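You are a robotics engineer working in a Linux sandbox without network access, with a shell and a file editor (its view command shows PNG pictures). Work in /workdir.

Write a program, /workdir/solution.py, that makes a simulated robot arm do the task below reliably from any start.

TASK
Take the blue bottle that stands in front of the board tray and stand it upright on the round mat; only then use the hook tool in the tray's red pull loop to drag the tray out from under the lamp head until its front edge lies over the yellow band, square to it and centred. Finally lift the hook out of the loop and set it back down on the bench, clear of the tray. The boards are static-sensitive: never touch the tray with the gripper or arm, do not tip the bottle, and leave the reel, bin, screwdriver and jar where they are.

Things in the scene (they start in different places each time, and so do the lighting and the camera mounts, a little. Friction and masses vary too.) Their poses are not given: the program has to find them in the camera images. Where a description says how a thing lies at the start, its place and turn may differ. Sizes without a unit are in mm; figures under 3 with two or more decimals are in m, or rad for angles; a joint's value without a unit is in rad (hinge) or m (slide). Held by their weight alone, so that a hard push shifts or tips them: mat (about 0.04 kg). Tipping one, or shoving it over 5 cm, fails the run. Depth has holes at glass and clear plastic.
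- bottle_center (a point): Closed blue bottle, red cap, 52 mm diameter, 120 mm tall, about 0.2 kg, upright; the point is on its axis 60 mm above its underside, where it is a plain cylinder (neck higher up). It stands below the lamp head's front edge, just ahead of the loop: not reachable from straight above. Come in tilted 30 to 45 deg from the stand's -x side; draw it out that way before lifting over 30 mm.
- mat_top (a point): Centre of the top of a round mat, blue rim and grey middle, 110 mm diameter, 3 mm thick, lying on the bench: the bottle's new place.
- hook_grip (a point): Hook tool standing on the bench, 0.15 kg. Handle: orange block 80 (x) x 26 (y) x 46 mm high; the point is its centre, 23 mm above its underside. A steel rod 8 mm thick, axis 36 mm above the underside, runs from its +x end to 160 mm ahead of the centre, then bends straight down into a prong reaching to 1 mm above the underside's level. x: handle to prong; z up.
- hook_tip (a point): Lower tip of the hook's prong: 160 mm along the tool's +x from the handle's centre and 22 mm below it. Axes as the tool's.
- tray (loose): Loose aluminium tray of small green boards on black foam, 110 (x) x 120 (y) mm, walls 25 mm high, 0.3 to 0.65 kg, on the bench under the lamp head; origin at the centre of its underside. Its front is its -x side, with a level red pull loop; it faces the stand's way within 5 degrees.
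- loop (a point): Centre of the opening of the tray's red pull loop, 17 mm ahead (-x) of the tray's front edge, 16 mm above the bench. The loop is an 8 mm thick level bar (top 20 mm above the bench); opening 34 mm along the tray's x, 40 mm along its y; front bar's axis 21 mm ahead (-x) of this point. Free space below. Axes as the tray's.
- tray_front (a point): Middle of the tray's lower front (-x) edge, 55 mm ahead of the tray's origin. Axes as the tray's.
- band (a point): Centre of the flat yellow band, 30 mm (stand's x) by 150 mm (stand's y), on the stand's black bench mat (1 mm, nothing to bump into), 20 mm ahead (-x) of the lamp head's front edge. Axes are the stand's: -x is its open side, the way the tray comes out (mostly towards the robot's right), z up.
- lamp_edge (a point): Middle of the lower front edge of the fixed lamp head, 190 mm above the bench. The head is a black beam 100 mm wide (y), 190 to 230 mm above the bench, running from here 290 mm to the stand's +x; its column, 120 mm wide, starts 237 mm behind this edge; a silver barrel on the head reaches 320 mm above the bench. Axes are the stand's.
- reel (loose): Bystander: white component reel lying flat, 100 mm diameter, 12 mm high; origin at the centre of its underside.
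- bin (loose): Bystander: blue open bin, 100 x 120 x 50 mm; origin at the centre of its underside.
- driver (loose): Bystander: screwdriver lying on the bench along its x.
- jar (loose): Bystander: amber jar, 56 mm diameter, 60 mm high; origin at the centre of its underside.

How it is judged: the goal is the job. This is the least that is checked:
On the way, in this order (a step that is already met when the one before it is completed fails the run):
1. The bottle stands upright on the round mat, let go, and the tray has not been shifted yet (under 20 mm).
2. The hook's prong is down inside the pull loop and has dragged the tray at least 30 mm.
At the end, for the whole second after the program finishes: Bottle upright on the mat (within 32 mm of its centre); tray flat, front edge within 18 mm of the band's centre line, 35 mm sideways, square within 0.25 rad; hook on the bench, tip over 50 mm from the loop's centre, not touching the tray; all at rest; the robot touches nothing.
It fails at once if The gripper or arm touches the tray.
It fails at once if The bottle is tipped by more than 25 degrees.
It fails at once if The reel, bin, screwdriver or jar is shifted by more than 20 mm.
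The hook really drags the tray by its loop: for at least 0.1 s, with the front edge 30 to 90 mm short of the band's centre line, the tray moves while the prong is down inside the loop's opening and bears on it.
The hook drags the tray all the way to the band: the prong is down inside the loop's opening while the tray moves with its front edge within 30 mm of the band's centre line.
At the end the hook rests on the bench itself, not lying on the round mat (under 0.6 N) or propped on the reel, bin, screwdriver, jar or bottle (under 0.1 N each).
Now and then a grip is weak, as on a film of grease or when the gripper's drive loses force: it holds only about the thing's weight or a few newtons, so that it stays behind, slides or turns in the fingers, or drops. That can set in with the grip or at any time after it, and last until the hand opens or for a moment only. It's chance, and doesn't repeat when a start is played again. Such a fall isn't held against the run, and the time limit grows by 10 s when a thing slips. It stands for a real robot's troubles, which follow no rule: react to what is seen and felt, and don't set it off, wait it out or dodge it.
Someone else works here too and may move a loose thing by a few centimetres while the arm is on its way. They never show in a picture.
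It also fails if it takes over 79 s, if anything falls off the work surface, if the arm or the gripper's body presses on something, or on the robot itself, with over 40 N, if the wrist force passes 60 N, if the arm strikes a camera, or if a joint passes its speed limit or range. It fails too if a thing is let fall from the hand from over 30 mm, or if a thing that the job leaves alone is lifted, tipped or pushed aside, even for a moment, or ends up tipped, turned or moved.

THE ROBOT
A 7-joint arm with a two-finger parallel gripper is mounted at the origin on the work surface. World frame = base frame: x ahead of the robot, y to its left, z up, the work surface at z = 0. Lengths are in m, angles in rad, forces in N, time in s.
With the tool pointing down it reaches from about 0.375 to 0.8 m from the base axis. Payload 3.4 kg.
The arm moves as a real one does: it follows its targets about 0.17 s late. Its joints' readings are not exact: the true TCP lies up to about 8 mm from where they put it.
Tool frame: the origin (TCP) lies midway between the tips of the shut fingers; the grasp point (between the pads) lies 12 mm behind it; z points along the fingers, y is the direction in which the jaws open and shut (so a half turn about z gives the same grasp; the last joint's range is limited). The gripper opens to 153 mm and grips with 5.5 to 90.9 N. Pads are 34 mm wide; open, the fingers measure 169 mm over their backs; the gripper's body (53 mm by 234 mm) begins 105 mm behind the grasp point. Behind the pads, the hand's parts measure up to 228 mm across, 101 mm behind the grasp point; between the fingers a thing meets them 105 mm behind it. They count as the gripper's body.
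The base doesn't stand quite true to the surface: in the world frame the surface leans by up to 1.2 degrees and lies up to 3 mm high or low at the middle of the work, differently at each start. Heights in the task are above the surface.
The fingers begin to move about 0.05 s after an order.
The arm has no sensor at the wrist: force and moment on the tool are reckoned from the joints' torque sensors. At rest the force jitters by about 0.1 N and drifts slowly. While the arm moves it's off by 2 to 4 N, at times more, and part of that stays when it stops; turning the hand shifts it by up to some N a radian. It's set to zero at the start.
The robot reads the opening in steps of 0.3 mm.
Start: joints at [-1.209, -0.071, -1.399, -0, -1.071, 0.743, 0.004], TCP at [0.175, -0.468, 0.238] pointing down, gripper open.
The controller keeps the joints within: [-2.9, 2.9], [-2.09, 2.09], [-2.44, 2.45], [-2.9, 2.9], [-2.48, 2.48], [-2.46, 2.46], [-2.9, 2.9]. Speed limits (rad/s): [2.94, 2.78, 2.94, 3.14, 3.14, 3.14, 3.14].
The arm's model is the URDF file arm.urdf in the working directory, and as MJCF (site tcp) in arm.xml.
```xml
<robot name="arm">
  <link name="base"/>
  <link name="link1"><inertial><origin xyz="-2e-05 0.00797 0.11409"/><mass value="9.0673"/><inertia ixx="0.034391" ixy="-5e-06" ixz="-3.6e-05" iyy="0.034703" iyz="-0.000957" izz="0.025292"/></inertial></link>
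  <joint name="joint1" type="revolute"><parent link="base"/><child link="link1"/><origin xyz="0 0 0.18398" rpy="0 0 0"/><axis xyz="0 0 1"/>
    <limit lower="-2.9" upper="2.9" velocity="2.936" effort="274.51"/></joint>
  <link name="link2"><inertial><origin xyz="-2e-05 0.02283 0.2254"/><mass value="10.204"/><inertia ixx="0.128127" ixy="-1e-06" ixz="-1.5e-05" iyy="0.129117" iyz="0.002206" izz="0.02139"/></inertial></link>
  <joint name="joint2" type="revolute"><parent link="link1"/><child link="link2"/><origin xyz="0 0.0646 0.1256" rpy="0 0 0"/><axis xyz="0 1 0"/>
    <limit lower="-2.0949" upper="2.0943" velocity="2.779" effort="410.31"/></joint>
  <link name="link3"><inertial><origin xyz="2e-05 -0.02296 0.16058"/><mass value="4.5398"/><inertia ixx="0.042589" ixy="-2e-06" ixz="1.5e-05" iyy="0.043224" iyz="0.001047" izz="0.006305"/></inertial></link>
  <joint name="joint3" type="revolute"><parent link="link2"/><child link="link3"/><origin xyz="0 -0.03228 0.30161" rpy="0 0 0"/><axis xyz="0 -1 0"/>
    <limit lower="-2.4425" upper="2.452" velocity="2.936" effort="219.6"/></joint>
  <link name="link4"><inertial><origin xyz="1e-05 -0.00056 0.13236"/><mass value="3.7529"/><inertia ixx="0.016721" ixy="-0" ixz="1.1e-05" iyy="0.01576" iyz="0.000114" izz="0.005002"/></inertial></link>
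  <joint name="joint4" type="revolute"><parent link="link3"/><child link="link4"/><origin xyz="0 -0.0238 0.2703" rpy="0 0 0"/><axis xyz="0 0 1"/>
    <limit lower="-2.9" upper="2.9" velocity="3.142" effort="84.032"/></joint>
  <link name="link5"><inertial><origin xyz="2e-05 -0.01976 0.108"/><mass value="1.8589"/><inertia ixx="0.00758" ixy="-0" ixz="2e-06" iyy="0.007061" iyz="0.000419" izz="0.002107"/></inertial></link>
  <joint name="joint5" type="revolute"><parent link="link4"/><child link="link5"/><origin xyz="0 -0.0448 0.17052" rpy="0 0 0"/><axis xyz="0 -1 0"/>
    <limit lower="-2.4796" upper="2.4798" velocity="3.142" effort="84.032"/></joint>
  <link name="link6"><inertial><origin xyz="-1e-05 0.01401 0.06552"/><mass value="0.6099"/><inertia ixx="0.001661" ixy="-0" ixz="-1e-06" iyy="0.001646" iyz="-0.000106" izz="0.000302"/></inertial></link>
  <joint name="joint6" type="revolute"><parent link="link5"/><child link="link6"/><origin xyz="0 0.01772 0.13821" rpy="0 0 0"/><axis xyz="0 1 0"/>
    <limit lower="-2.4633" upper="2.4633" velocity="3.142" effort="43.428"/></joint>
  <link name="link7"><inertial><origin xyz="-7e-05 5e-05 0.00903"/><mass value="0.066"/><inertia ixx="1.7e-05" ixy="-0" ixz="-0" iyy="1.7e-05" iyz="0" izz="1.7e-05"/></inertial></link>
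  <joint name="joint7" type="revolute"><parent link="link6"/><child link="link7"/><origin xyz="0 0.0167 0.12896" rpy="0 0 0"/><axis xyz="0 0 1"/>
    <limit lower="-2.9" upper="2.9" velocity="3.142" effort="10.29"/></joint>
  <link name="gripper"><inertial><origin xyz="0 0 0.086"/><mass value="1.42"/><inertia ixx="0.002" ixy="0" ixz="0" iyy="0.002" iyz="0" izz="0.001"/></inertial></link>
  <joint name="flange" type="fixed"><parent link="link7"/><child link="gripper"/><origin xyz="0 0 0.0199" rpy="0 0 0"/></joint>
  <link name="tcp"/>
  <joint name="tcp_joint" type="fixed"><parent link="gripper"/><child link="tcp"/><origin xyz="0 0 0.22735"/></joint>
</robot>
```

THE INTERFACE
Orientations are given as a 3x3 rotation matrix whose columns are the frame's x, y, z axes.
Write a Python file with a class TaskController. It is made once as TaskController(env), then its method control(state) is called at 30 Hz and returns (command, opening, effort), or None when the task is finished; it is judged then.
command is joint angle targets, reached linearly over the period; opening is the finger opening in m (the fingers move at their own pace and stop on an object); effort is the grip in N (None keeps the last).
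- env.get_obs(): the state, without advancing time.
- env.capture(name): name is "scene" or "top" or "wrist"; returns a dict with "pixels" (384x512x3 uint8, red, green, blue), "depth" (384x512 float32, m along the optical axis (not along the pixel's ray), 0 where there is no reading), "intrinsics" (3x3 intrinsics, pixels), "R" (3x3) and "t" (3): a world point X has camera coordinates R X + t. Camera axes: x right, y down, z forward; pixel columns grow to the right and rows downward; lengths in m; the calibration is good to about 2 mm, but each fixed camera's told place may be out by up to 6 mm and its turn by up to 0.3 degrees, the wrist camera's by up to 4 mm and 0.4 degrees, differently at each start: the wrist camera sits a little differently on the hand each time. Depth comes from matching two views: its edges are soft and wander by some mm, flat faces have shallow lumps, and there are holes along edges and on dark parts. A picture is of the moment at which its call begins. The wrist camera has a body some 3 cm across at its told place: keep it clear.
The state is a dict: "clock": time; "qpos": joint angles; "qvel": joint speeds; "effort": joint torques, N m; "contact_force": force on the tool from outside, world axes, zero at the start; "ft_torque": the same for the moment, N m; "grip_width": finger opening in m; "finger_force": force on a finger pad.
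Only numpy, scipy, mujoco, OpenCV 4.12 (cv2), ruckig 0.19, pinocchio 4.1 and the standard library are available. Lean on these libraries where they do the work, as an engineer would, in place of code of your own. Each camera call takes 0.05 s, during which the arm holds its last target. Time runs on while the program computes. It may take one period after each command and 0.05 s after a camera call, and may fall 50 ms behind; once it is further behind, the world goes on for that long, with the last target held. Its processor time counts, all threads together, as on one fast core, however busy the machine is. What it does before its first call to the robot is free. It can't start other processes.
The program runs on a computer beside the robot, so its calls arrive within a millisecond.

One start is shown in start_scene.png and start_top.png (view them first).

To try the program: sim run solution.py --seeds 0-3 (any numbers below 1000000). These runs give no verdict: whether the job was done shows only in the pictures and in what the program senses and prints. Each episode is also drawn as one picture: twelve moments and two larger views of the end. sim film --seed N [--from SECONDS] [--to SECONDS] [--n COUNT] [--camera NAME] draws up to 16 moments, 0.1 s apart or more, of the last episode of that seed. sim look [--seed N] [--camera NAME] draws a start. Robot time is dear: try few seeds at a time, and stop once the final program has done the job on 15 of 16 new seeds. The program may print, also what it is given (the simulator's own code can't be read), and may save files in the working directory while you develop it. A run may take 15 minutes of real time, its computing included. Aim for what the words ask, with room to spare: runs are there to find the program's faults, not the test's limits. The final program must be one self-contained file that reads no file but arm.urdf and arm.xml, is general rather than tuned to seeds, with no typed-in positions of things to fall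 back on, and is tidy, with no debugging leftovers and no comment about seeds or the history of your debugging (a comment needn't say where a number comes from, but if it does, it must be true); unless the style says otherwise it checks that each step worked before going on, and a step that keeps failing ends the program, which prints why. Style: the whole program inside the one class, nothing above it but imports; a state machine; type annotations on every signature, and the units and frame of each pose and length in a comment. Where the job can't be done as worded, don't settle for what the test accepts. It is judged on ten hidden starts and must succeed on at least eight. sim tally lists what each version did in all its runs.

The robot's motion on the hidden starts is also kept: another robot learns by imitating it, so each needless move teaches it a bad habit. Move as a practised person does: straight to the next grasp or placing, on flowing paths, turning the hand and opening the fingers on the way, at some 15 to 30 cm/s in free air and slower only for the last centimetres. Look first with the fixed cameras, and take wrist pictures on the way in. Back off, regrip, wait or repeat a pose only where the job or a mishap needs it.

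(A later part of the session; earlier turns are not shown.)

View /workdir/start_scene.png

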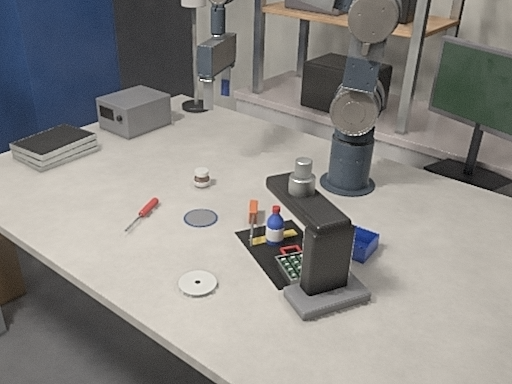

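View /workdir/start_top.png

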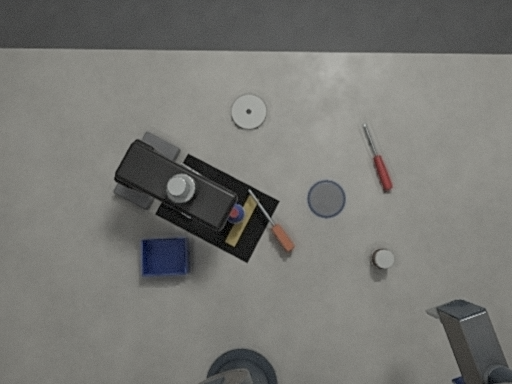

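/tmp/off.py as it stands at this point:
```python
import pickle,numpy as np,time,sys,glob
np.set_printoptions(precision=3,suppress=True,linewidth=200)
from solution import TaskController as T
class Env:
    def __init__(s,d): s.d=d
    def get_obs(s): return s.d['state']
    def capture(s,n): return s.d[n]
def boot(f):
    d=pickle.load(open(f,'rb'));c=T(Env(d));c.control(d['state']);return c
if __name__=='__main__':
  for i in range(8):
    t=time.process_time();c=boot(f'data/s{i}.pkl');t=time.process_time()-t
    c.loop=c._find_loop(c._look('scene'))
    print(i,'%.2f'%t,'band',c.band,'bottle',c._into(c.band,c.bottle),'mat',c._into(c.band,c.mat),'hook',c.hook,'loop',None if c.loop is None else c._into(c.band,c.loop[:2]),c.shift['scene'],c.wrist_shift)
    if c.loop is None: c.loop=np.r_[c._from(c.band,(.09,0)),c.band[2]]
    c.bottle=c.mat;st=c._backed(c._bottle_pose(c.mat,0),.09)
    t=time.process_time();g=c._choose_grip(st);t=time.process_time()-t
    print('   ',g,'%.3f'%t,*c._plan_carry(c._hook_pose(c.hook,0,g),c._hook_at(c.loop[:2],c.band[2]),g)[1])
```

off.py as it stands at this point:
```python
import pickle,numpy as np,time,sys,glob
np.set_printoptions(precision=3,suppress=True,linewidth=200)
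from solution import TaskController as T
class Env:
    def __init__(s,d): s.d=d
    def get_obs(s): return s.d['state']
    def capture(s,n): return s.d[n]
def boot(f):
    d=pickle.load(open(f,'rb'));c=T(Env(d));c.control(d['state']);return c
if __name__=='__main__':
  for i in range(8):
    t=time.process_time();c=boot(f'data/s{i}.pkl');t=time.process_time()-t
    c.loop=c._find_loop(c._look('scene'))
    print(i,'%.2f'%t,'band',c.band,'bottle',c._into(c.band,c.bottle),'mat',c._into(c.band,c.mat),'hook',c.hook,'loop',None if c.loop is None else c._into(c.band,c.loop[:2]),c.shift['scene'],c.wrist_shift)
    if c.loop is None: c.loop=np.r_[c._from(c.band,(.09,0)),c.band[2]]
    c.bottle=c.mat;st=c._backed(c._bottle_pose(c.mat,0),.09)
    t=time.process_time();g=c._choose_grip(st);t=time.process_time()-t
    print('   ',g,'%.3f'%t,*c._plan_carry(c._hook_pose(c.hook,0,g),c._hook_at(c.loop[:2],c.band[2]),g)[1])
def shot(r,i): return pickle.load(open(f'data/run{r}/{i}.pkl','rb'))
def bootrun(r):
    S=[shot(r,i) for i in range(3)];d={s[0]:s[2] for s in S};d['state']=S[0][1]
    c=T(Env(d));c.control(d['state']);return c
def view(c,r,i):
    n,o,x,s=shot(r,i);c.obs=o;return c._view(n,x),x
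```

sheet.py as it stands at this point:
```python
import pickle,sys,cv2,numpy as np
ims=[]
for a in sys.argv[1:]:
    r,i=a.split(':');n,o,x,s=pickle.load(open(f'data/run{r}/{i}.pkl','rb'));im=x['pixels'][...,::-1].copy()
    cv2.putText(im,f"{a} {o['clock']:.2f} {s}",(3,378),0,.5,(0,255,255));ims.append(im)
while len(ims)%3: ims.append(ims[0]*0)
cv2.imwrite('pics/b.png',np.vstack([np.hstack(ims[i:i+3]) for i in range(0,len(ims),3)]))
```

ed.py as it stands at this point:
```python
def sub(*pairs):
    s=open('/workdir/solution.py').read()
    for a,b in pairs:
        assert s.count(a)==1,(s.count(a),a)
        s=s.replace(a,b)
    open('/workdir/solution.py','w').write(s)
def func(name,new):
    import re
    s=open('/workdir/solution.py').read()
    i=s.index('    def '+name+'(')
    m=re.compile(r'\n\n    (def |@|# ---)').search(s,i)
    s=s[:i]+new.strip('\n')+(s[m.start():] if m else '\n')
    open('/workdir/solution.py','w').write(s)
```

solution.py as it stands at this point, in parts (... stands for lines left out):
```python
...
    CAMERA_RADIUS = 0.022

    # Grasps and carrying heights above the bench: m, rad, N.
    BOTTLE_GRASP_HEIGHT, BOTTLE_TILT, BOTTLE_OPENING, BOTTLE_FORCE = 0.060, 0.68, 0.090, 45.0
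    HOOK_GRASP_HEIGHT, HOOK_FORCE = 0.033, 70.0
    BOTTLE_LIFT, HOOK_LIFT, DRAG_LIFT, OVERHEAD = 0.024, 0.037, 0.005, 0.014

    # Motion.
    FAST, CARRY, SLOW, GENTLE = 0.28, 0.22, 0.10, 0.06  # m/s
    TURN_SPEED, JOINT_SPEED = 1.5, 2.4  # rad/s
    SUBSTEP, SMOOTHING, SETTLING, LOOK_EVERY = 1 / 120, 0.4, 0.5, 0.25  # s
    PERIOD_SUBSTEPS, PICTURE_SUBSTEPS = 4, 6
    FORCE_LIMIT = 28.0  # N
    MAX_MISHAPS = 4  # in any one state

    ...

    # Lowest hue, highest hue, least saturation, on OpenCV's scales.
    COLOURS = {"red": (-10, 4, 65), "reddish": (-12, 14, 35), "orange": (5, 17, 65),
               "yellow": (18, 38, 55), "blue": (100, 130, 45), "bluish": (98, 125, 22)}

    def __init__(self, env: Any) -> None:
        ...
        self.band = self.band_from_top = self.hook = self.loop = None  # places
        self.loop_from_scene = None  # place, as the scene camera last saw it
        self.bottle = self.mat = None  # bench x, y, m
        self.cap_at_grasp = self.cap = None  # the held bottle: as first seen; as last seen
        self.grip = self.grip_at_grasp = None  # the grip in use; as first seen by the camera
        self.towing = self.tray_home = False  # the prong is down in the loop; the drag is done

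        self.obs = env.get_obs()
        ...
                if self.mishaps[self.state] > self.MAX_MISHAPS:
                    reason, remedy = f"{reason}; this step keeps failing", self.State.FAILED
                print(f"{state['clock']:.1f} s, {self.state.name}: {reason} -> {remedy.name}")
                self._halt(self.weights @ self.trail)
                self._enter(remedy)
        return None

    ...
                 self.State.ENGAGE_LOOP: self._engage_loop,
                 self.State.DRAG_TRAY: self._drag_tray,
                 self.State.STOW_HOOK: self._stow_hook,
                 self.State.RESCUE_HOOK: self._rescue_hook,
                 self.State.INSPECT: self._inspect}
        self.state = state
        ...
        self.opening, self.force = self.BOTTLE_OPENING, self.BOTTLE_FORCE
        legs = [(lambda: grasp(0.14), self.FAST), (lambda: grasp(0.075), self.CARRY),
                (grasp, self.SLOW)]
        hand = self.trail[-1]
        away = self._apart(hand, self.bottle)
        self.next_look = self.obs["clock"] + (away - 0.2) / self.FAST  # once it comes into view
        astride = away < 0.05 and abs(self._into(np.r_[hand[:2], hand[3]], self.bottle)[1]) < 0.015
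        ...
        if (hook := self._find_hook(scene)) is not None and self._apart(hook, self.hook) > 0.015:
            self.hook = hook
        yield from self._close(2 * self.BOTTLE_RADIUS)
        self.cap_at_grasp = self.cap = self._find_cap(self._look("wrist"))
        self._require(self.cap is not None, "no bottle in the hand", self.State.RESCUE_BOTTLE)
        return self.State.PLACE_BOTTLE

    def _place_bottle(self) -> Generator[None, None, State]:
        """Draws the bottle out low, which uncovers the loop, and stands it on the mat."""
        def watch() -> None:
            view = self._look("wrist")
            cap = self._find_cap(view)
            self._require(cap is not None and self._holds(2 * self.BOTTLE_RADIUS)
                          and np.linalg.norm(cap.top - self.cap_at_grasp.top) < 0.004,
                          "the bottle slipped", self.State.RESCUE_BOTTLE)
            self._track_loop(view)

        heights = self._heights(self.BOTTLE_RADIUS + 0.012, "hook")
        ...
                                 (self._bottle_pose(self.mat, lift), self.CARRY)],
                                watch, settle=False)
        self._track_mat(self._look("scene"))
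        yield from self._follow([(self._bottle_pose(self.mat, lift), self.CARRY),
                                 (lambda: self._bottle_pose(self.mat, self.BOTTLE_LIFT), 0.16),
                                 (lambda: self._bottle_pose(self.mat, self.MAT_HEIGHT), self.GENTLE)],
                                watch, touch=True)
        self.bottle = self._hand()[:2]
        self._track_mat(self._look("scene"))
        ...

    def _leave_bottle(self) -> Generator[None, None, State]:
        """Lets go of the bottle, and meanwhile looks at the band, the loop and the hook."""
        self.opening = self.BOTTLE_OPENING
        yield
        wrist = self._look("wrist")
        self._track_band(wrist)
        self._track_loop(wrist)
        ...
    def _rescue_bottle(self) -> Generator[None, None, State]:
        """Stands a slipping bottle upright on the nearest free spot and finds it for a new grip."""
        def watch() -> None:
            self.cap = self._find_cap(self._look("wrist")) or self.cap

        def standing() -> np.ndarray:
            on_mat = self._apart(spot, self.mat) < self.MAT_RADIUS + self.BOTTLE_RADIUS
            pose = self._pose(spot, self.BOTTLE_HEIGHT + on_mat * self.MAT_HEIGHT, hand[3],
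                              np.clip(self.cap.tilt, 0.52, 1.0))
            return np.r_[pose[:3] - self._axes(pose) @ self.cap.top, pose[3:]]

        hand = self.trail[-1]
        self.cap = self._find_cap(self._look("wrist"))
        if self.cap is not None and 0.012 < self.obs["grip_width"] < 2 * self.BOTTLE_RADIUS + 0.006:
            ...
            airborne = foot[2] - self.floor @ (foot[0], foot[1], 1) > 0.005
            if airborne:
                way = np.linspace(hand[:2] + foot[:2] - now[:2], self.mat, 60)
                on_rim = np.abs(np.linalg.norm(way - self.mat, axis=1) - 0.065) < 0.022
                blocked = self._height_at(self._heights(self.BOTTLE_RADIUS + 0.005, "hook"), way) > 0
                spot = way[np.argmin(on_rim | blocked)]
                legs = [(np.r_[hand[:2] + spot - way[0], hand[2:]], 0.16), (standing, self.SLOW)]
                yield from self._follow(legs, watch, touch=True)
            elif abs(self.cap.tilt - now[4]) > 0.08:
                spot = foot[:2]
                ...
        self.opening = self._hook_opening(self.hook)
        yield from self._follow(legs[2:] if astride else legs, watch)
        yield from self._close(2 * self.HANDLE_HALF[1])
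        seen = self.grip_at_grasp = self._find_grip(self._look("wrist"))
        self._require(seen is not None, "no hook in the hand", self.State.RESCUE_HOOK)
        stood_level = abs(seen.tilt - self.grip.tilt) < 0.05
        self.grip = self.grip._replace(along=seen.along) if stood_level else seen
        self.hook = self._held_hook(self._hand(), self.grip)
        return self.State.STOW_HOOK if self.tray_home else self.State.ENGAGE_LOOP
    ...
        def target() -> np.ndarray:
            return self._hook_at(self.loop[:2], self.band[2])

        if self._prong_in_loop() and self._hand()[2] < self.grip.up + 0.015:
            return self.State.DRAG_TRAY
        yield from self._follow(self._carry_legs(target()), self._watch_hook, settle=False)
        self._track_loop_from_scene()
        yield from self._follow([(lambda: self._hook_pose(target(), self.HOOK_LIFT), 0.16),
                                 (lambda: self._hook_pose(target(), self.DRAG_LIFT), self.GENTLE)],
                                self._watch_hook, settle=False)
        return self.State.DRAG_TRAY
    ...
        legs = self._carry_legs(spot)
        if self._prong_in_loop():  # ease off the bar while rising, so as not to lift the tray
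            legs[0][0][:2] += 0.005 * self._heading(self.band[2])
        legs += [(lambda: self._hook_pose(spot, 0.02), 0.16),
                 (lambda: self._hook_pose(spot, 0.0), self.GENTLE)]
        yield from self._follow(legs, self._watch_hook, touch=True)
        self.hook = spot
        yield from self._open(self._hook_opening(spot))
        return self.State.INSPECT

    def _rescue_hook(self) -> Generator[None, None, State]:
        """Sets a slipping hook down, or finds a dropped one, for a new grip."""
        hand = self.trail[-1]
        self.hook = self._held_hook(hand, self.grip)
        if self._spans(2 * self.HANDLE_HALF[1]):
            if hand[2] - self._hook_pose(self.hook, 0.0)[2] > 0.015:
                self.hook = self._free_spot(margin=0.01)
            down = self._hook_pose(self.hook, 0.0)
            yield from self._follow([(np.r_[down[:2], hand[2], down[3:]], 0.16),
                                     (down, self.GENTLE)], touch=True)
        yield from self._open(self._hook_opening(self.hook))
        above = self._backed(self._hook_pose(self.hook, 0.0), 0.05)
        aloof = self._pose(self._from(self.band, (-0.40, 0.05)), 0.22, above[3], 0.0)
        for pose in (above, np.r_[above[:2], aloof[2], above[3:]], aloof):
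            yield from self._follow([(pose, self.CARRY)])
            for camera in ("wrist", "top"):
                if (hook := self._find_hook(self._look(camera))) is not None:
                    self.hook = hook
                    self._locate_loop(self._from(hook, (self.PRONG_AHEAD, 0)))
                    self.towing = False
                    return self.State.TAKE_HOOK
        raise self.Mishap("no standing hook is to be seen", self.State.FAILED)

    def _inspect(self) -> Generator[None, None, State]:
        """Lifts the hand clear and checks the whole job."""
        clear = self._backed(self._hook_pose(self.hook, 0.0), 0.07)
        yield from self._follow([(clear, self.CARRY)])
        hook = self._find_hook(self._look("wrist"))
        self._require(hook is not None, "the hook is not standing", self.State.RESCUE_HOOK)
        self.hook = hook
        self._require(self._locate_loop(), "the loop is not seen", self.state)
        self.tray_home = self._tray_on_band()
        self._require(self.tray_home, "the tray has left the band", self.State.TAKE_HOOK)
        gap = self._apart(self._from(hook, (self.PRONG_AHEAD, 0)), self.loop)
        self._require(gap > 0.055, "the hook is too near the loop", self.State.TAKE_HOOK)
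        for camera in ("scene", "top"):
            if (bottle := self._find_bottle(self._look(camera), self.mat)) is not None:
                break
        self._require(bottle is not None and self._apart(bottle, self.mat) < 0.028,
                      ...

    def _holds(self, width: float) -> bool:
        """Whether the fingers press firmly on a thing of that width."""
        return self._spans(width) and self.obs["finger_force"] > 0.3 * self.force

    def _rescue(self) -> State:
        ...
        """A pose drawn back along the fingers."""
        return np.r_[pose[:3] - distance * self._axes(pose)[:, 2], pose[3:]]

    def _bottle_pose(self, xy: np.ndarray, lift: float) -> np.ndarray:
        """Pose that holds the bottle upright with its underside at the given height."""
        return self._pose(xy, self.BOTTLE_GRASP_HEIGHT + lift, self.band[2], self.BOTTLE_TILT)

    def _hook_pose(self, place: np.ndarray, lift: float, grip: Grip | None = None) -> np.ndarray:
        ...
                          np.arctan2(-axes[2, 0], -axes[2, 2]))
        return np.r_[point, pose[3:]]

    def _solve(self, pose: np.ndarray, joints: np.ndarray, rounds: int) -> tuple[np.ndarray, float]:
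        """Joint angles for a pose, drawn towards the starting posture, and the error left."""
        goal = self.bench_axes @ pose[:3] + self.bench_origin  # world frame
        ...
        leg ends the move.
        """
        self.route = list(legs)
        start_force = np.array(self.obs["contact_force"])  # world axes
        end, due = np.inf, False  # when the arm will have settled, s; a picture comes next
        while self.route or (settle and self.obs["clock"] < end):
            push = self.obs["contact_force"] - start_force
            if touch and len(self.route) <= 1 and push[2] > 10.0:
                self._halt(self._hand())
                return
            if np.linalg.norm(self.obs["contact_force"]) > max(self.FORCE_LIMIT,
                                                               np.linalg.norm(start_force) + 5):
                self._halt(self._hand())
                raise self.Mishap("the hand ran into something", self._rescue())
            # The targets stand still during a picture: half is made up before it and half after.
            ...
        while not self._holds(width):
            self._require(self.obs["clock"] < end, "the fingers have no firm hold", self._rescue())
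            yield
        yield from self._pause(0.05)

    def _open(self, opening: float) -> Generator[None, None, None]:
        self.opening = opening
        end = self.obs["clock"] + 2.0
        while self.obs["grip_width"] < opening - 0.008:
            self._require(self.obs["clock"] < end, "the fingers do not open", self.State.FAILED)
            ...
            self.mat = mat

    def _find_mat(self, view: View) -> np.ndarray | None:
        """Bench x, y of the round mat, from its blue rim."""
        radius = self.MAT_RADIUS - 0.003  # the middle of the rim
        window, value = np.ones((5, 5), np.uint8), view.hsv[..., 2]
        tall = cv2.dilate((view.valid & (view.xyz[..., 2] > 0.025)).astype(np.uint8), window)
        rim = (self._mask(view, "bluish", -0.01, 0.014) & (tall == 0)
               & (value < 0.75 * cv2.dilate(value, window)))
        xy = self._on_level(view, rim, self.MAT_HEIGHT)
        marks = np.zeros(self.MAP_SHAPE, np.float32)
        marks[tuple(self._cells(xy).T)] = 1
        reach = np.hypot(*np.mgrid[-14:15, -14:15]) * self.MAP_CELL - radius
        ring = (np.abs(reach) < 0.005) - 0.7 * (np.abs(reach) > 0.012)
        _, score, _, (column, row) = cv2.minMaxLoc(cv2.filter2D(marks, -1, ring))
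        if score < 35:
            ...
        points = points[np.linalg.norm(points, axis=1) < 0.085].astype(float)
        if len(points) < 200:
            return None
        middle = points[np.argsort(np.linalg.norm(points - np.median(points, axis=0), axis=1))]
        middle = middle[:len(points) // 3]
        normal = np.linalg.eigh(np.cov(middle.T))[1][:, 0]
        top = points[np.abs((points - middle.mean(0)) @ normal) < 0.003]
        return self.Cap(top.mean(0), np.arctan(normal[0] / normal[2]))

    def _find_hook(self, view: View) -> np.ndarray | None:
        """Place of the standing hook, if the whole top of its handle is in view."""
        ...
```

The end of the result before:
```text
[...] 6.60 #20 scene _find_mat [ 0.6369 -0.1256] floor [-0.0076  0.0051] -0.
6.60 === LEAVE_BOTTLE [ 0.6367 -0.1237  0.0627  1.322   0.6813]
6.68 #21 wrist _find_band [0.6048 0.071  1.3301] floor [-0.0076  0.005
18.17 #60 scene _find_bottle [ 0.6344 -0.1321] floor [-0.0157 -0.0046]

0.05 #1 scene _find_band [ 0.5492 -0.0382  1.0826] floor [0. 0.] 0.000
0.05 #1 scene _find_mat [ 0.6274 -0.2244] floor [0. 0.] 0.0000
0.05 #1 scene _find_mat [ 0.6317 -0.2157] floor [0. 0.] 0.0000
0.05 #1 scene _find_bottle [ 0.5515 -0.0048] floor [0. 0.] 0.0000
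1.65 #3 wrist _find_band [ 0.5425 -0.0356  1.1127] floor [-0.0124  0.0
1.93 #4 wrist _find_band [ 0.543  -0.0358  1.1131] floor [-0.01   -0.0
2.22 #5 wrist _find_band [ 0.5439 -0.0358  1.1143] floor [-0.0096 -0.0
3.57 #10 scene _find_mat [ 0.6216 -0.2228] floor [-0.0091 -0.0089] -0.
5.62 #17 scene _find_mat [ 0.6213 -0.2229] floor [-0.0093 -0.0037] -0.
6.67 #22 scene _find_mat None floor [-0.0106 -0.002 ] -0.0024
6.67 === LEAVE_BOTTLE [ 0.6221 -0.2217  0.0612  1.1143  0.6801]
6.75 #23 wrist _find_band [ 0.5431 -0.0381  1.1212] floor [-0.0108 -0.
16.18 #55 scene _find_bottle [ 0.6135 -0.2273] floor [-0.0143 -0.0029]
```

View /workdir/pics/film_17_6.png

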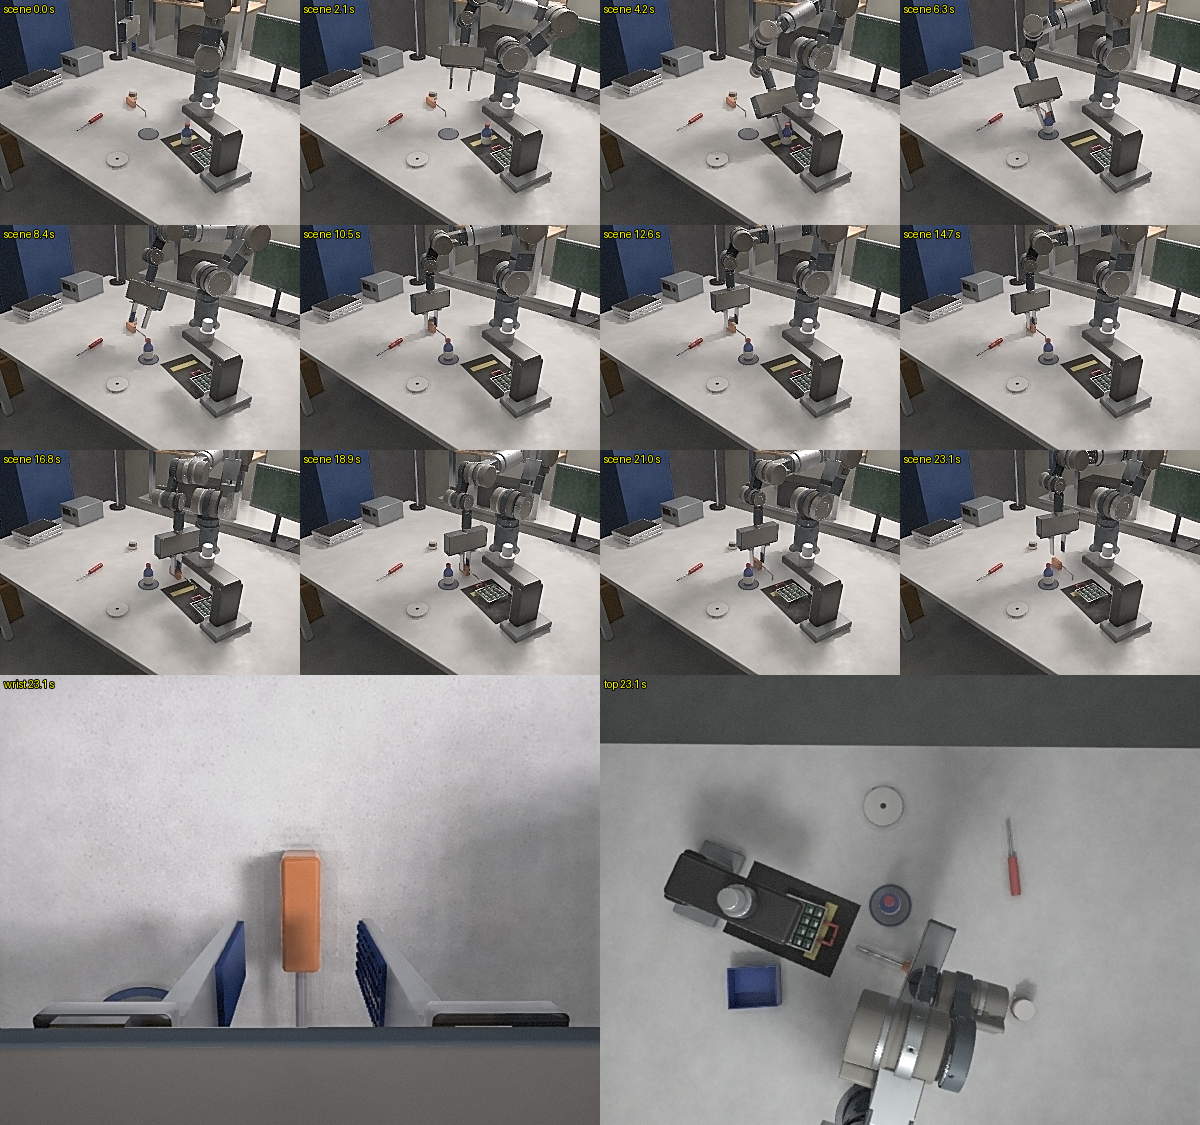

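```bash
cd /workdir; grep "_cap\|PLACE" data/run6/txt data/run7/txt | cut -c6-120; awk '$1>11.2&&$1<15' data/run6/txt; cat > v7.py <<'E'
from off import *
import cv2
cols=[]
for r,i in ((8,1),(8,10),(8,18),(8,22),(8,24),(10,22),(5,21),(6,20)):
    c=bootrun(r);v,x=view(c,r,i)
    a,b=np.median(np.argwhere((np.linalg.norm(v.xyz-(*c.mat,0),axis=-1)<.06)&v.valid),0).astype(int);s=np.s_[a-25:a+25,b-25:b+25]
    f=lambda z:cv2.applyColorMap(np.clip(z,0,255).astype('u1'),cv2.COLORMAP_TURBO)
    val=v.hsv[...,2];dark=val<.75*cv2.dilate(val,np.ones((5,5)))
    cols.append(np.vstack([x['pixels'][s][...,::-1],f(c._mask(v,'bluish',-.01,.014)[s]*80+dark[s]*160),f(v.hsv[s][...,1]*6.),f(v.xyz[s][...,2]*v.valid[s]*8000+60)]))
cv2.imwrite('pics/a.png',cv2.resize(np.hstack(cols),None,fx=4,fy=4,interpolation=0))
E
python3 v7.py; python3 sheet.py 8:19 8:21 8:23
```

View /workdir/pics/a.png

View /workdir/pics/b.png

```text
run6/txt:4.25 #11 wrist _find_cap [-0.0367  0.0001 -0.0464  0.701 ] floor [-0.012  -0.0032] -0.0010
run6/txt:4.25 === PLACE_BOTTLE [0.4788 0.1626 0.0591 1.1936 0.6801]
run6/txt:4.67 #12 wrist _find_cap [-0.0368  0.0001 -0.0463  0.6976] floor [-0.0124 -0.0022] -0.0009
run6/txt:4.95 #13 wrist _find_cap [-0.0367  0.0001 -0.0464  0.6946] floor [-0.0125 -0.0016] -0.0011
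run6/txt:5.23 #14 wrist _find_cap [-0.0345  0.0004 -0.0443  0.6995] floor [-0.0107 -0.0013] -0.0013
run6/txt:5.52 #15 wrist _find_cap [-0.0345  0.0003 -0.0444  0.7049] floor [-0.0107 -0.0003] -0.0015
run6/txt:5.82 #17 wrist _find_cap [-0.0344  0.0004 -0.0444  0.7216] floor [-0.011   0.0012] -0.0019
run6/txt:6.10 #18 wrist _find_cap [-0.0345  0.0004 -0.0443  0.6874] floor [-0.0107  0.002 ] -0.0023
run6/txt:6.38 #19 wrist _find_cap [-0.0345  0.0004 -0.0443  0.7013] floor [-0.0104  0.0021] -0.0022
run7/txt:3.95 #11 wrist _find_cap [-0.0369 -0.0004 -0.0466  0.6883] floor [-0.0096 -0.0086] -0.0018
run7/txt:3.95 === PLACE_BOTTLE [0.5383 0.0361 0.0582 1.1395 0.68  ]
run7/txt:4.37 #12 wrist _find_cap [-0.0368 -0.0003 -0.0465  0.6949] floor [-0.0097 -0.0077] -0.0018
run7/txt:4.65 #13 wrist _find_cap [-0.0369 -0.0002 -0.0466  0.6969] floor [-0.01   -0.0087] -0.0019
run7/txt:4.93 #14 wrist _find_cap [-0.0369 -0.0003 -0.0466  0.6839] floor [-0.0098 -0.0069] -0.0017
run7/txt:5.22 #15 wrist _find_cap [-0.0369 -0.0003 -0.0465  0.6872] floor [-0.01  -0.005] -0.0019
run7/txt:5.50 #16 wrist _find_cap [-0.0369 -0.0004 -0.0466  0.7034] floor [-0.0105 -0.0036] -0.0023
run7/txt:5.87 #18 wrist _find_cap [-0.0369 -0.0004 -0.0465  0.6866] floor [-0.0104 -0.0033] -0.0029
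run7/txt:6.15 #19 wrist _find_cap [-0.0369 -0.0003 -0.0465  0.691 ] floor [-0.0107 -0.0041] -0.0033
run7/txt:6.43 #20 wrist _find_cap [-0.0368 -0.0003 -0.0465  0.6867] floor [-0.0107 -0.0041] -0.0033
12.88 #33 wrist _find_hook [ 0.3518 -0.3083  1.2801] floor [-0.0094  0.0096] -0.0016
12.93 #34 top _find_loop None floor [-0.0094  0.0096] -0.0016
12.98 #35 scene _find_loop [0.4953 0.242  1.1843] floor [-0.0094  0.0096] -0.0016
12.98 === TAKE_HOOK [ 0.3541 -0.3045  0.082  -1.8644  0.0011]
12.98 #35 scene _choose_grip [-1.     0.     0.005  0.033] floor [-0.0094  0.0096] -0.0016
13.07 #36 wrist _find_hook [ 0.3522 -0.3086  1.2882] floor [-0.0093  0.0098] -0.0015
13.35 #37 wrist _find_hook [ 0.3521 -0.3086  1.2753] floor [-0.0093  0.0099] -0.0015
13.63 #38 wrist _find_hook [ 0.352  -0.3083  1.2882] floor [-0.0092  0.0102] -0.0014
13.92 #39 wrist _find_hook [ 0.3517 -0.3085  1.2852] floor [-0.0093  0.0101] -0.0014
14.37 #40 wrist _find_grip [-1.      0.0072  0.0029  0.0332] floor [-0.0093  0.0096] -0.0015
14.37 === ENGAGE_LOOP [ 0.354  -0.3042  0.032  -1.8662  0.0003]
14.45 #41 wrist _find_grip [-1.      0.0079  0.0032  0.0332] floor [-0.0092  0.0097] -0.0015
14.73 #42 wrist _find_grip [-1.      0.0096  0.003   0.0332] floor [-0.0091  0.01  ] -0.0014
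```

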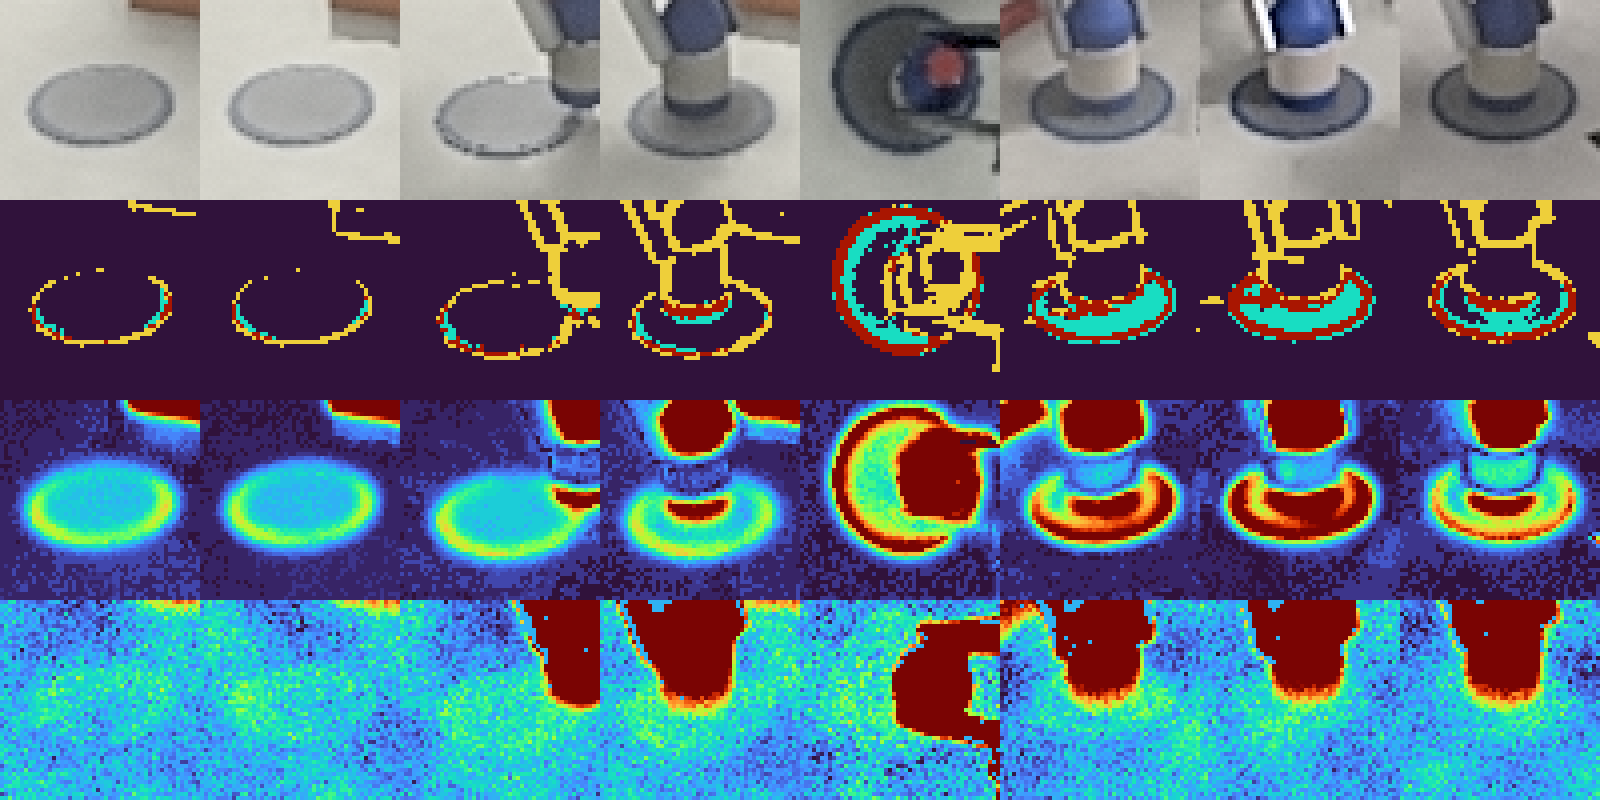

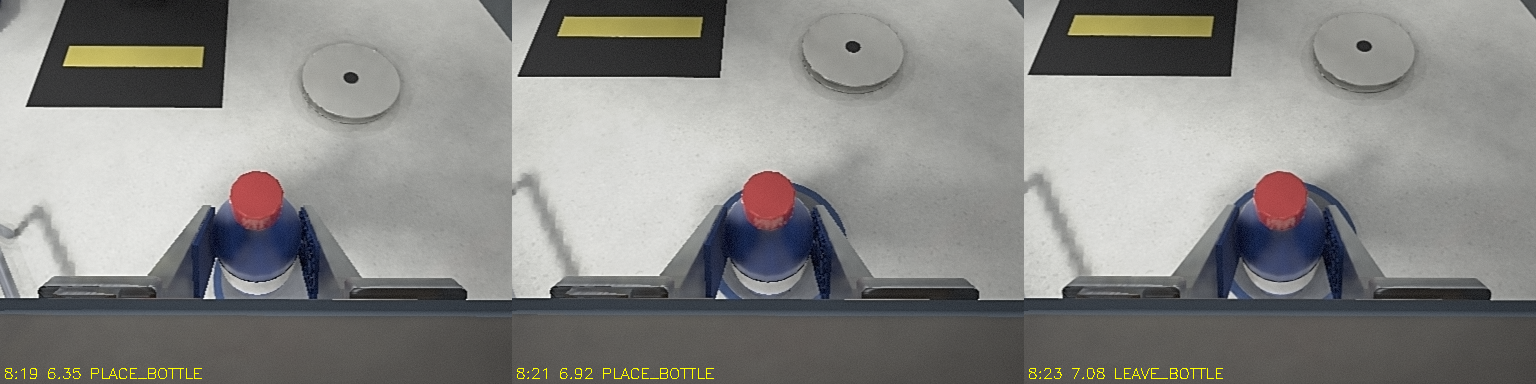

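```bash
cd /workdir; cat > e4.py <<'E'
from ed import *
sub(('"bluish": (98, 125, 22)','"bluish": (95, 135, 10)'),
('''               & (value < 0.75 * cv2.dilate(value, window)))
''','''               & (value < 0.85 * cv2.dilate(value, window))
               & (value < 0.92 * cv2.morphologyEx(value, cv2.MORPH_CLOSE, window)))
'''),
('from its blue rim.','from its rim: a thin, dark, bluish line.'),
('- 0.7 * (np.abs(reach) > 0.012)','- 0.4 * (np.abs(reach) > 0.012)'),
('0.060, 0.68, 0.090, 45.0','0.060, 0.68, 0.090, 28.0'),('0.033, 70.0','0.033, 36.0'),
('''OVERHEAD = 0.024, 0.037, 0.005, 0.014
''','''OVERHEAD = 0.024, 0.037, 0.005, 0.014
    RELEASE_GAP = 0.001  # the arm is stiff, so things are not pressed on to the bench
'''),
('0.28, 0.22, 0.10, 0.06','0.28, 0.22, 0.10, 0.05'),
('''        self.cap_at_grasp = self.cap = None  # the held bottle: as first seen; as last seen
        self.grip = self.grip_at_grasp = None  # the grip in use; as first seen by the camera
''','''        self.carried = None  # width of the thing that is firmly in the hand, m
        self.cap = None  # the held bottle as last seen
        self.hang = self.BOTTLE_GRASP_HEIGHT  # the grasp point above its underside, m
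        self.grip = self.grip_seen = None  # the grip on the hook, and how the camera reads it
'''),
('''                self._halt(self.weights @ self.trail)
''','''                target = self.weights @ self.trail
                self._halt(np.r_[target[:2], self._hand()[2], target[3:]])
'''),
('''        self.cap_at_grasp = self.cap = self._find_cap(self._look("wrist"))
''','''        self.cap = self._find_cap(self._look("wrist"))
        self.hang = self._hand_height() - self._support(self.bottle)
'''),
('''            cap = self._find_cap(view)
            self._require(cap is not None and self._holds(2 * self.BOTTLE_RADIUS)
                          and np.linalg.norm(cap.top - self.cap_at_grasp.top) < 0.004,
                          "the bottle slipped", self.State.RESCUE_BOTTLE)
''','''            self._watch_bottle(view)
'''),
('''                                 (lambda: self._bottle_pose(self.mat, self.BOTTLE_LIFT), 0.16),
                                 (lambda: self._bottle_pose(self.mat, self.MAT_HEIGHT), self.GENTLE)],
''','''                                 (lambda: self._bottle_pose(self.mat, 0.015), 0.13),
                                 (lambda: self._bottle_pose(self.mat, down), self.GENTLE)],
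'''),
('''        yield from self._follow([(self._bottle_pose(self.mat, lift), self.CARRY),
''','''        down = self.MAT_HEIGHT + self.RELEASE_GAP
        yield from self._follow([(self._bottle_pose(self.mat, lift), self.CARRY),
'''),
('self._pose(xy, self.BOTTLE_GRASP_HEIGHT + lift,','self._pose(xy, self.hang + lift,'),
('''            on_mat = self._apart(spot, self.mat) < self.MAT_RADIUS + self.BOTTLE_RADIUS
            pose = self._pose(spot, self.BOTTLE_HEIGHT + on_mat * self.MAT_HEIGHT, hand[3],
                              np.clip(self.cap.tilt, 0.52, 1.0))
''','''            top = self._support(spot) + self.RELEASE_GAP + self.BOTTLE_HEIGHT
            pose = self._pose(spot, top, hand[3], np.clip(self.cap.tilt, 0.52, 1.0))
'''),
('''        hand = self.trail[-1]
        self.cap = self._find_cap''','''        hand, self.carried = self.trail[-1], None
        self.cap = self._find_cap'''),
('''                on_rim = np.abs(np.linalg.norm(way - self.mat, axis=1) - 0.065) < 0.022
''',''),
('spot = way[np.argmin(on_rim | blocked)]','spot = self.mat if self._apart(way[0], self.mat) < 0.035 else way[np.argmin(blocked)]'),
('''0.16), (standing, self.SLOW)]
''','''0.16),
                        (lambda: standing() + (0, 0, 0.008, 0, 0), self.SLOW), (standing, self.GENTLE)]
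'''),
('''        seen = self.grip_at_grasp = self''','''        seen = self.grip_seen = self'''),
('self.grip._replace(along=seen.along) if','self.grip._replace(along=seen.along, up=self._hand_height()) if'),
('''        legs += [(lambda: self._hook_pose(spot, 0.02), 0.16),
                 (lambda: self._hook_pose(spot, 0.0), self.GENTLE)]
''','''        legs += [(lambda: self._hook_pose(spot, 0.014), 0.13),
                 (lambda: self._hook_pose(spot, self.RELEASE_GAP), self.GENTLE)]
'''),
('self._hand()[2] < self.grip.up + 0.015','self._hand_height() < self.grip.up + 0.012'),
('> 0.3 * self.force','> 0.6 * self.force'),
('''    def _solve(self''','''    def _hand_height(self) -> float:
        """Height of the grasp point above the bench, m."""
        x, y, z = self._hand()[:3]
        return z - self.floor @ (x, y, 1)

    def _solve(self'''),
('''    def _bottle_pose(self''','''    def _support(self, xy: np.ndarray) -> float:
        """Height of what the bottle would stand on at a bench x, y."""
        return self.MAT_HEIGHT * (self._apart(xy, self.mat) < self.MAT_RADIUS + self.BOTTLE_RADIUS)

    def _bottle_pose(self'''),
('''        start_force = np.array(self.obs["contact_force"])  # world axes
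''','''        limit = max(self.FORCE_LIMIT, np.linalg.norm(self.obs["contact_force"]) + 5)  # N
        unloaded = self.obs["contact_force"][2]  # the upward force read in free air, N
'''),
('''            push = self.obs["contact_force"] - start_force
            if touch and len(self.route) <= 1 and push[2] > 10.0:
                self._halt(self._hand())
                return
            if np.linalg.norm(self.obs["contact_force"]) > max(self.FORCE_LIMIT,
                                                               np.linalg.norm(start_force) + 5):
''','''            force = self.obs["contact_force"]  # world axes
            if len(self.route) > 1:
                unloaded += 0.2 * (force[2] - unloaded)
            elif touch and force[2] - unloaded > self.TOUCH_FORCE:
                self._halt(self._hand())
                return
            if self.carried:
                self._require(self._holds(self.carried), "the grip gave way", self._rescue())
            if np.linalg.norm(force) > limit:
'''),
('    FORCE_LIMIT = 28.0  # N','    TOUCH_FORCE, FORCE_LIMIT = 8.0, 28.0  # N'),
('''        yield from self._pause(0.05)
''','''        self.carried = width
        yield from self._pause(0.05)
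'''),
('''        self.opening = opening
''','''        self.opening, self.carried = opening, None
'''),
('''        self.opening = self.BOTTLE_OPENING
        yield
''','''        self.opening, self.carried = self.BOTTLE_OPENING, None
        yield
'''),
('''        middle = points[np.argsort(np.linalg.norm(points - np.median(points, axis=0), axis=1))]
        middle = middle[:len(points) // 3]
        normal = np.linalg.eigh(np.cov(middle.T))[1][:, 0]
        top = points[np.abs((points - middle.mean(0)) @ normal) < 0.003]
        return self.Cap(top.mean(0), np.arctan(normal[0] / normal[2]))
''','''        top = np.median(points, axis=0)
        for count in (len(points) // 3, len(points) // 2):
            middle = points[np.argsort(np.linalg.norm(points - top, axis=1))[:count]]
            normal = np.linalg.eigh(np.cov(middle.T))[1][:, 0]
            top = points[np.abs((points - middle.mean(0)) @ normal) < 0.003].mean(0)
        return self.Cap(top, np.arctan(normal[0] / normal[2]))
'''),
)
func('_watch_hook','''
    def _watch_bottle(self, wrist: View) -> None:
        """Allows for a slight slide of the bottle in the fingers; more calls for a new grip."""
        cap, remedy = self._find_cap(wrist), self.State.RESCUE_BOTTLE
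        self._require(cap is not None, "the bottle is gone", remedy)
        slide = self._axes(self._hand()) @ (cap.top - self.cap.top)
        allowed = np.clip(0.3 * (self._hand_height() - self.hang), 0.0025, 0.006)
        self.cap, self.hang = cap, self.hang - slide[2]
        self._require(np.linalg.norm(slide) < allowed and abs(cap.tilt - self.BOTTLE_TILT) < 0.15
                      and self.hang < self.BOTTLE_GRASP_HEIGHT + 0.009, "the bottle slipped", remedy)

    def _watch_hook(self) -> None:
        """Allows for a slight slide of the hook in the fingers; more calls for a new grip."""
        seen, remedy = self._find_grip(self._look("wrist")), self.State.RESCUE_HOOK
        self._require(seen is not None, "the hook is gone", remedy)
        change = np.subtract(seen, self.grip_seen)[1:]  # tilt, along, up
        at_prong = np.abs(change) @ (self.PRONG_AHEAD, 1, 1)  # at most, m
        self._require(at_prong < 0.012 and seen.up < self.HOOK_GRASP_HEIGHT + 0.008
                      and abs(seen.tilt - self.tilt_at_grasp) < 0.07, "the hook slipped", remedy)
        if abs(change[0]) > 0.02 or np.abs(change[1:]).max() > 0.001:
            self.grip, self.grip_seen = self.Grip(seen.side, *(self.grip[1:] + change)), seen
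''')
sub(('''        stood_level =''','''        self.tilt_at_grasp = seen.tilt
        stood_level ='''),('''        self.towing = self.tray_home''','''        self.tilt_at_grasp = 0.0  # of the grip as the camera first read it, rad
        self.towing = self.tray_home'''))
func('_rescue_hook','''
    def _rescue_hook(self) -> Generator[None, None, State]:
        """Sets a slipping hook down, or finds a dropped one, for a new grip."""
        def watch() -> None:
            if (seen := self._find_grip(self._look("wrist"))) is not None:
                self.grip = self.grip._replace(up=np.clip(seen.up, self.HOOK_GRASP_HEIGHT, 0.056))

        hand, self.carried = self.trail[-1], None
        self.hook = self._held_hook(hand, self.grip)
        if self._spans(2 * self.HANDLE_HALF[1]):
            watch()
            lift = self._hand_height() - self.grip.up
            if lift > 0.012 and not self.towing:
                self.hook = self._free_spot(margin=0.01)
            if lift > 0.003:
                legs = [(self._hook_pose(self.hook, lift), 0.16),
                        (lambda: self._hook_pose(self.hook, min(lift, 0.01)), self.SLOW),
                        (lambda: self._hook_pose(self.hook, self.RELEASE_GAP), self.GENTLE)]
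                yield from self._follow(legs, watch, touch=True)
        yield from self._open(self._hook_opening(self.hook))
        yield from self._pause(0.15)
        seen, hand = self._find_grip(self._look("wrist")), self._hand()
        still_there = seen is not None and abs(seen.tilt - hand[4]) < 0.05 and seen.up < 0.055
        hook = self._held_hook(hand, seen) if still_there else None
        aside = self._pose(self._from(self.band, (-0.40, 0.05)), 0.22, self.band[2], 0.0)
        for pose in (self._backed(hand, 0.04), np.r_[hand[:2], aside[2], hand[3:]],
                     np.r_[aside[:3], hand[3:]]):
            if hook is None:
                yield from self._follow([(pose, self.CARRY)])
            for camera in ("wrist", "top"):
                hook = self._find_hook(self._look(camera)) if hook is None else hook
        self._require(hook is not None, "no standing hook is to be seen", self.State.FAILED)
        self.hook = hook
        self._locate_loop(self._from(hook, (self.PRONG_AHEAD, 0)))
        self.towing, self.tray_home = False, self.tray_home and self._tray_on_band()
        return self.State.TAKE_HOOK
''')
sub(('''        aside = self._pose(self._from(self.band, (-0.40, 0.05)), 0.22, self.band[2], 0.0)
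        for pose in (self._backed(hand, 0.04), np.r_[hand[:2], aside[2], hand[3:]],
                     np.r_[aside[:3], hand[3:]]):
''','''        high = self._backed(hand, 0.2 - hand[2])
        aside = np.r_[high[:2] - 0.2 * self._heading(self.band[2]), high[2:]]
        for pose in (self._backed(hand, 0.04), high, aside):  # ever wider views
'''))
E
python3 e4.py; cat > v8.py <<'E'
from off import *
import os,cv2
o=cv2.minMaxLoc
sc=[]
def mm(a):
    r=o(a);b=a.copy();cv2.circle(b,r[3],6,0,-1);sc.append((round(r[1]),round(float(b.max()))));return r
cv2.minMaxLoc=mm
for r in sys.argv[1:]:
    c=bootrun(r);out=[]
    for i in range(30):
        if shot(r,i)[0]!='wrist':
            m=c._find_mat(view(c,r,i)[0]);out.append(f"{shot(r,i)[0][0]}{i}:{None if m is None else (1e3*(m-c.mat)).round().astype(int)}{sc[-1]}")
    print(r,*out)
E
OMP_NUM_THREADS=1 python3 v8.py 3 4 5 6 7 8 9 10;OMP_NUM_THREADS=1 python3 off.py | cut -c1-170
```

```text
3 t0:[0 0](96, 28) s1:[0 0](91, 24) s22:[-14  21](75, 21) s27:[-14  20](60, 29) t28:[-12  20](55, 17) s29:[-14  20](60, 19)
4 t0:[0 0](101, 30) s1:[0 0](82, 40) s22:[0 0](91, 36) s26:[-1 -2](59, 38) t27:[ 0 -1](64, 17) s28:[-1 -1](66, 40)
5 t0:[0 0](85, 21) s1:[0 0](77, 32) s10:[-1 -1](76, 32) s17:[-2 -1](51, 31) s21:[-3 -2](53, 29) t23:[ 1 -2](54, 19) s24:[-2 -2](50, 30)
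6 t0:[0 0](104, 31) s1:[0 0](91, 16) s10:[0 0](93, 16) s16:[0 1](76, 14) s20:[-1 -1](61, 15) t22:[ 1 -1](48, 32) s23:[-1 -1](59, 16)
7 t0:[0 0](94, 27) s1:[0 0](88, 27) s10:[0 0](85, 26) s17:[0 1](69, 26) s21:[-1 -1](66, 23) t23:[ 1 -1](61, 19) s24:[-1 -1](62, 25)
8 t0:[0 0](99, 26) s1:[0 0](80, 13) s10:[0 0](82, 19) s18:[10 13](82, 13) s22:[ 8 12](44, 22) t24:[ 9 11](52, 26) s25:[ 9 12](48, 20)
9 t0:[0 0](107, 24) s1:[0 0](92, 37) s10:[-19 -11](92, 35) s16:[-20 -11](63, 38) s20:[-20 -12](61, 35) t22:[-18 -12](64, 17) s23:[-20 -12](65, 35)
10 t0:[0 0](100, 28) s1:[0 0](78, 31) s10:[0 0](75, 32) s17:[ 0 -1](72, 33) s22:[-1 -1](61, 36) t24:[ 0 -1](60, 19) s25:[ 0 -1](57, 34)
0 0.07 band [0.534 0.076 1.053] bottle [0.019 0.022] mat [-0.163 -0.219] hook [ 0.488 -0.203  1.99 ] loop [0.105 0.005] [ 0.01  -0.001] [-0.002  0.001  0.   ]
    Grip(side=1, tilt=0.26, along=0.005, up=0.033) 0.026 [ 0.486 -0.199  0.07   1.99   0.26 ] [ 0.495 -0.082  0.07   1.522  0.26 ] [0.505 0.035 0.07  1.053 0.26 ]
1 0.07 band [0.559 0.051 1.37 ] bottle [ 0.02  -0.018] mat [-0.211 -0.128] hook [ 0.446 -0.307  1.9  ] loop [0.096 0.001] [-0.007  0.008] [-0.001 -0.003  0.   ]
    Grip(side=-1, tilt=0.0, along=0.005, up=0.033) 0.027 [ 0.445 -0.302  0.07  -1.242  0.   ] [ 0.496 -0.154  0.07  -1.507  0.   ] [ 0.547 -0.007  0.07  -1.772  0.   ]
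2 0.06 band [ 0.492 -0.041  1.092] bottle [0.025 0.013] mat [-0.13  -0.186] hook [ 0.393 -0.259  0.408] loop [0.098 0.008] [ 0.004 -0.01 ] [-0.002  0.     0.   ]
    Grip(side=1, tilt=0.26, along=0.005, up=0.033) 0.026 [ 0.397 -0.257  0.07   0.408  0.26 ] [ 0.428 -0.172  0.07   0.75   0.26 ] [ 0.459 -0.088  0.07   1.092  0.26 ]
3 0.06 band [0.588 0.086 1.279] bottle [ 0.034 -0.008] mat [-0.159 -0.162] hook [ 0.516 -0.07   4.102] loop [0.089 0.003] [-0.005 -0.006] [ 0.001 -0.     0.   ]
    Grip(side=-1, tilt=0.0, along=0.005, up=0.033) 0.027 [ 0.514 -0.074  0.07   0.961  0.   ] [ 0.54  -0.025  0.07  -1.157  0.   ] [ 0.567  0.024  0.07  -1.862  0.   ]
4 0.06 band [ 0.55  -0.011  1.063] bottle [ 0.033 -0.001] mat [-0.145 -0.161] hook [ 0.424 -0.049  6.186] loop [0.099 0.002] [-0.007 -0.005] [ 0.002 -0.     0.   ]
    Grip(side=1, tilt=0.26, along=0.005, up=0.033) 0.013 [ 0.429 -0.049  0.07  -0.097  0.26 ] [ 0.475 -0.054  0.07   0.483  0.26 ] [ 0.521 -0.059  0.07   1.063  0.26 ]
5 0.07 band [ 0.518 -0.027  1.152] bottle [0.016 0.008] mat [-0.161 -0.155] hook [ 0.448 -0.13   4.666] loop [0.087 0.007] [-0.009  0.   ] [0.004 0.    0.   ]
    Grip(side=-1, tilt=0.0, along=0.005, up=0.033) 0.039 [ 0.448 -0.135  0.07   1.524  0.   ] [ 0.431 -0.146  0.07  -1.111  0.   ] [ 0.484 -0.087  0.07  -1.99   0.   ]
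6 0.07 band [0.462 0.141 1.174] bottle [ 0.03  -0.016] mat [-0.137 -0.131] hook [ 0.356 -0.309  1.274] loop [0.105 0.004] [-0.011 -0.004] [0.    0.001 0.   ]
    Grip(side=-1, tilt=0.0, along=0.005, up=0.033) 0.026 [ 0.358 -0.304  0.07  -1.868  0.   ] [ 0.398 -0.104  0.07  -1.917  0.   ] [ 0.439  0.096  0.07  -1.967  0.   ]
7 0.08 band [0.531 0.008 1.14 ] bottle [0.029 0.011] mat [-0.202 -0.176] hook [ 0.467 -0.162  4.302] loop [0.098 0.007] [ 0.005 -0.005] [ 0.001 -0.002  0.   ]
    Grip(side=-1, tilt=0.0, along=0.005, up=0.033) 0.029 [ 0.465 -0.167  0.07   1.161  0.   ] [ 0.483 -0.104  0.07  -1.211  0.   ] [ 0.5   -0.041  0.07  -2.002  0.   ]
```

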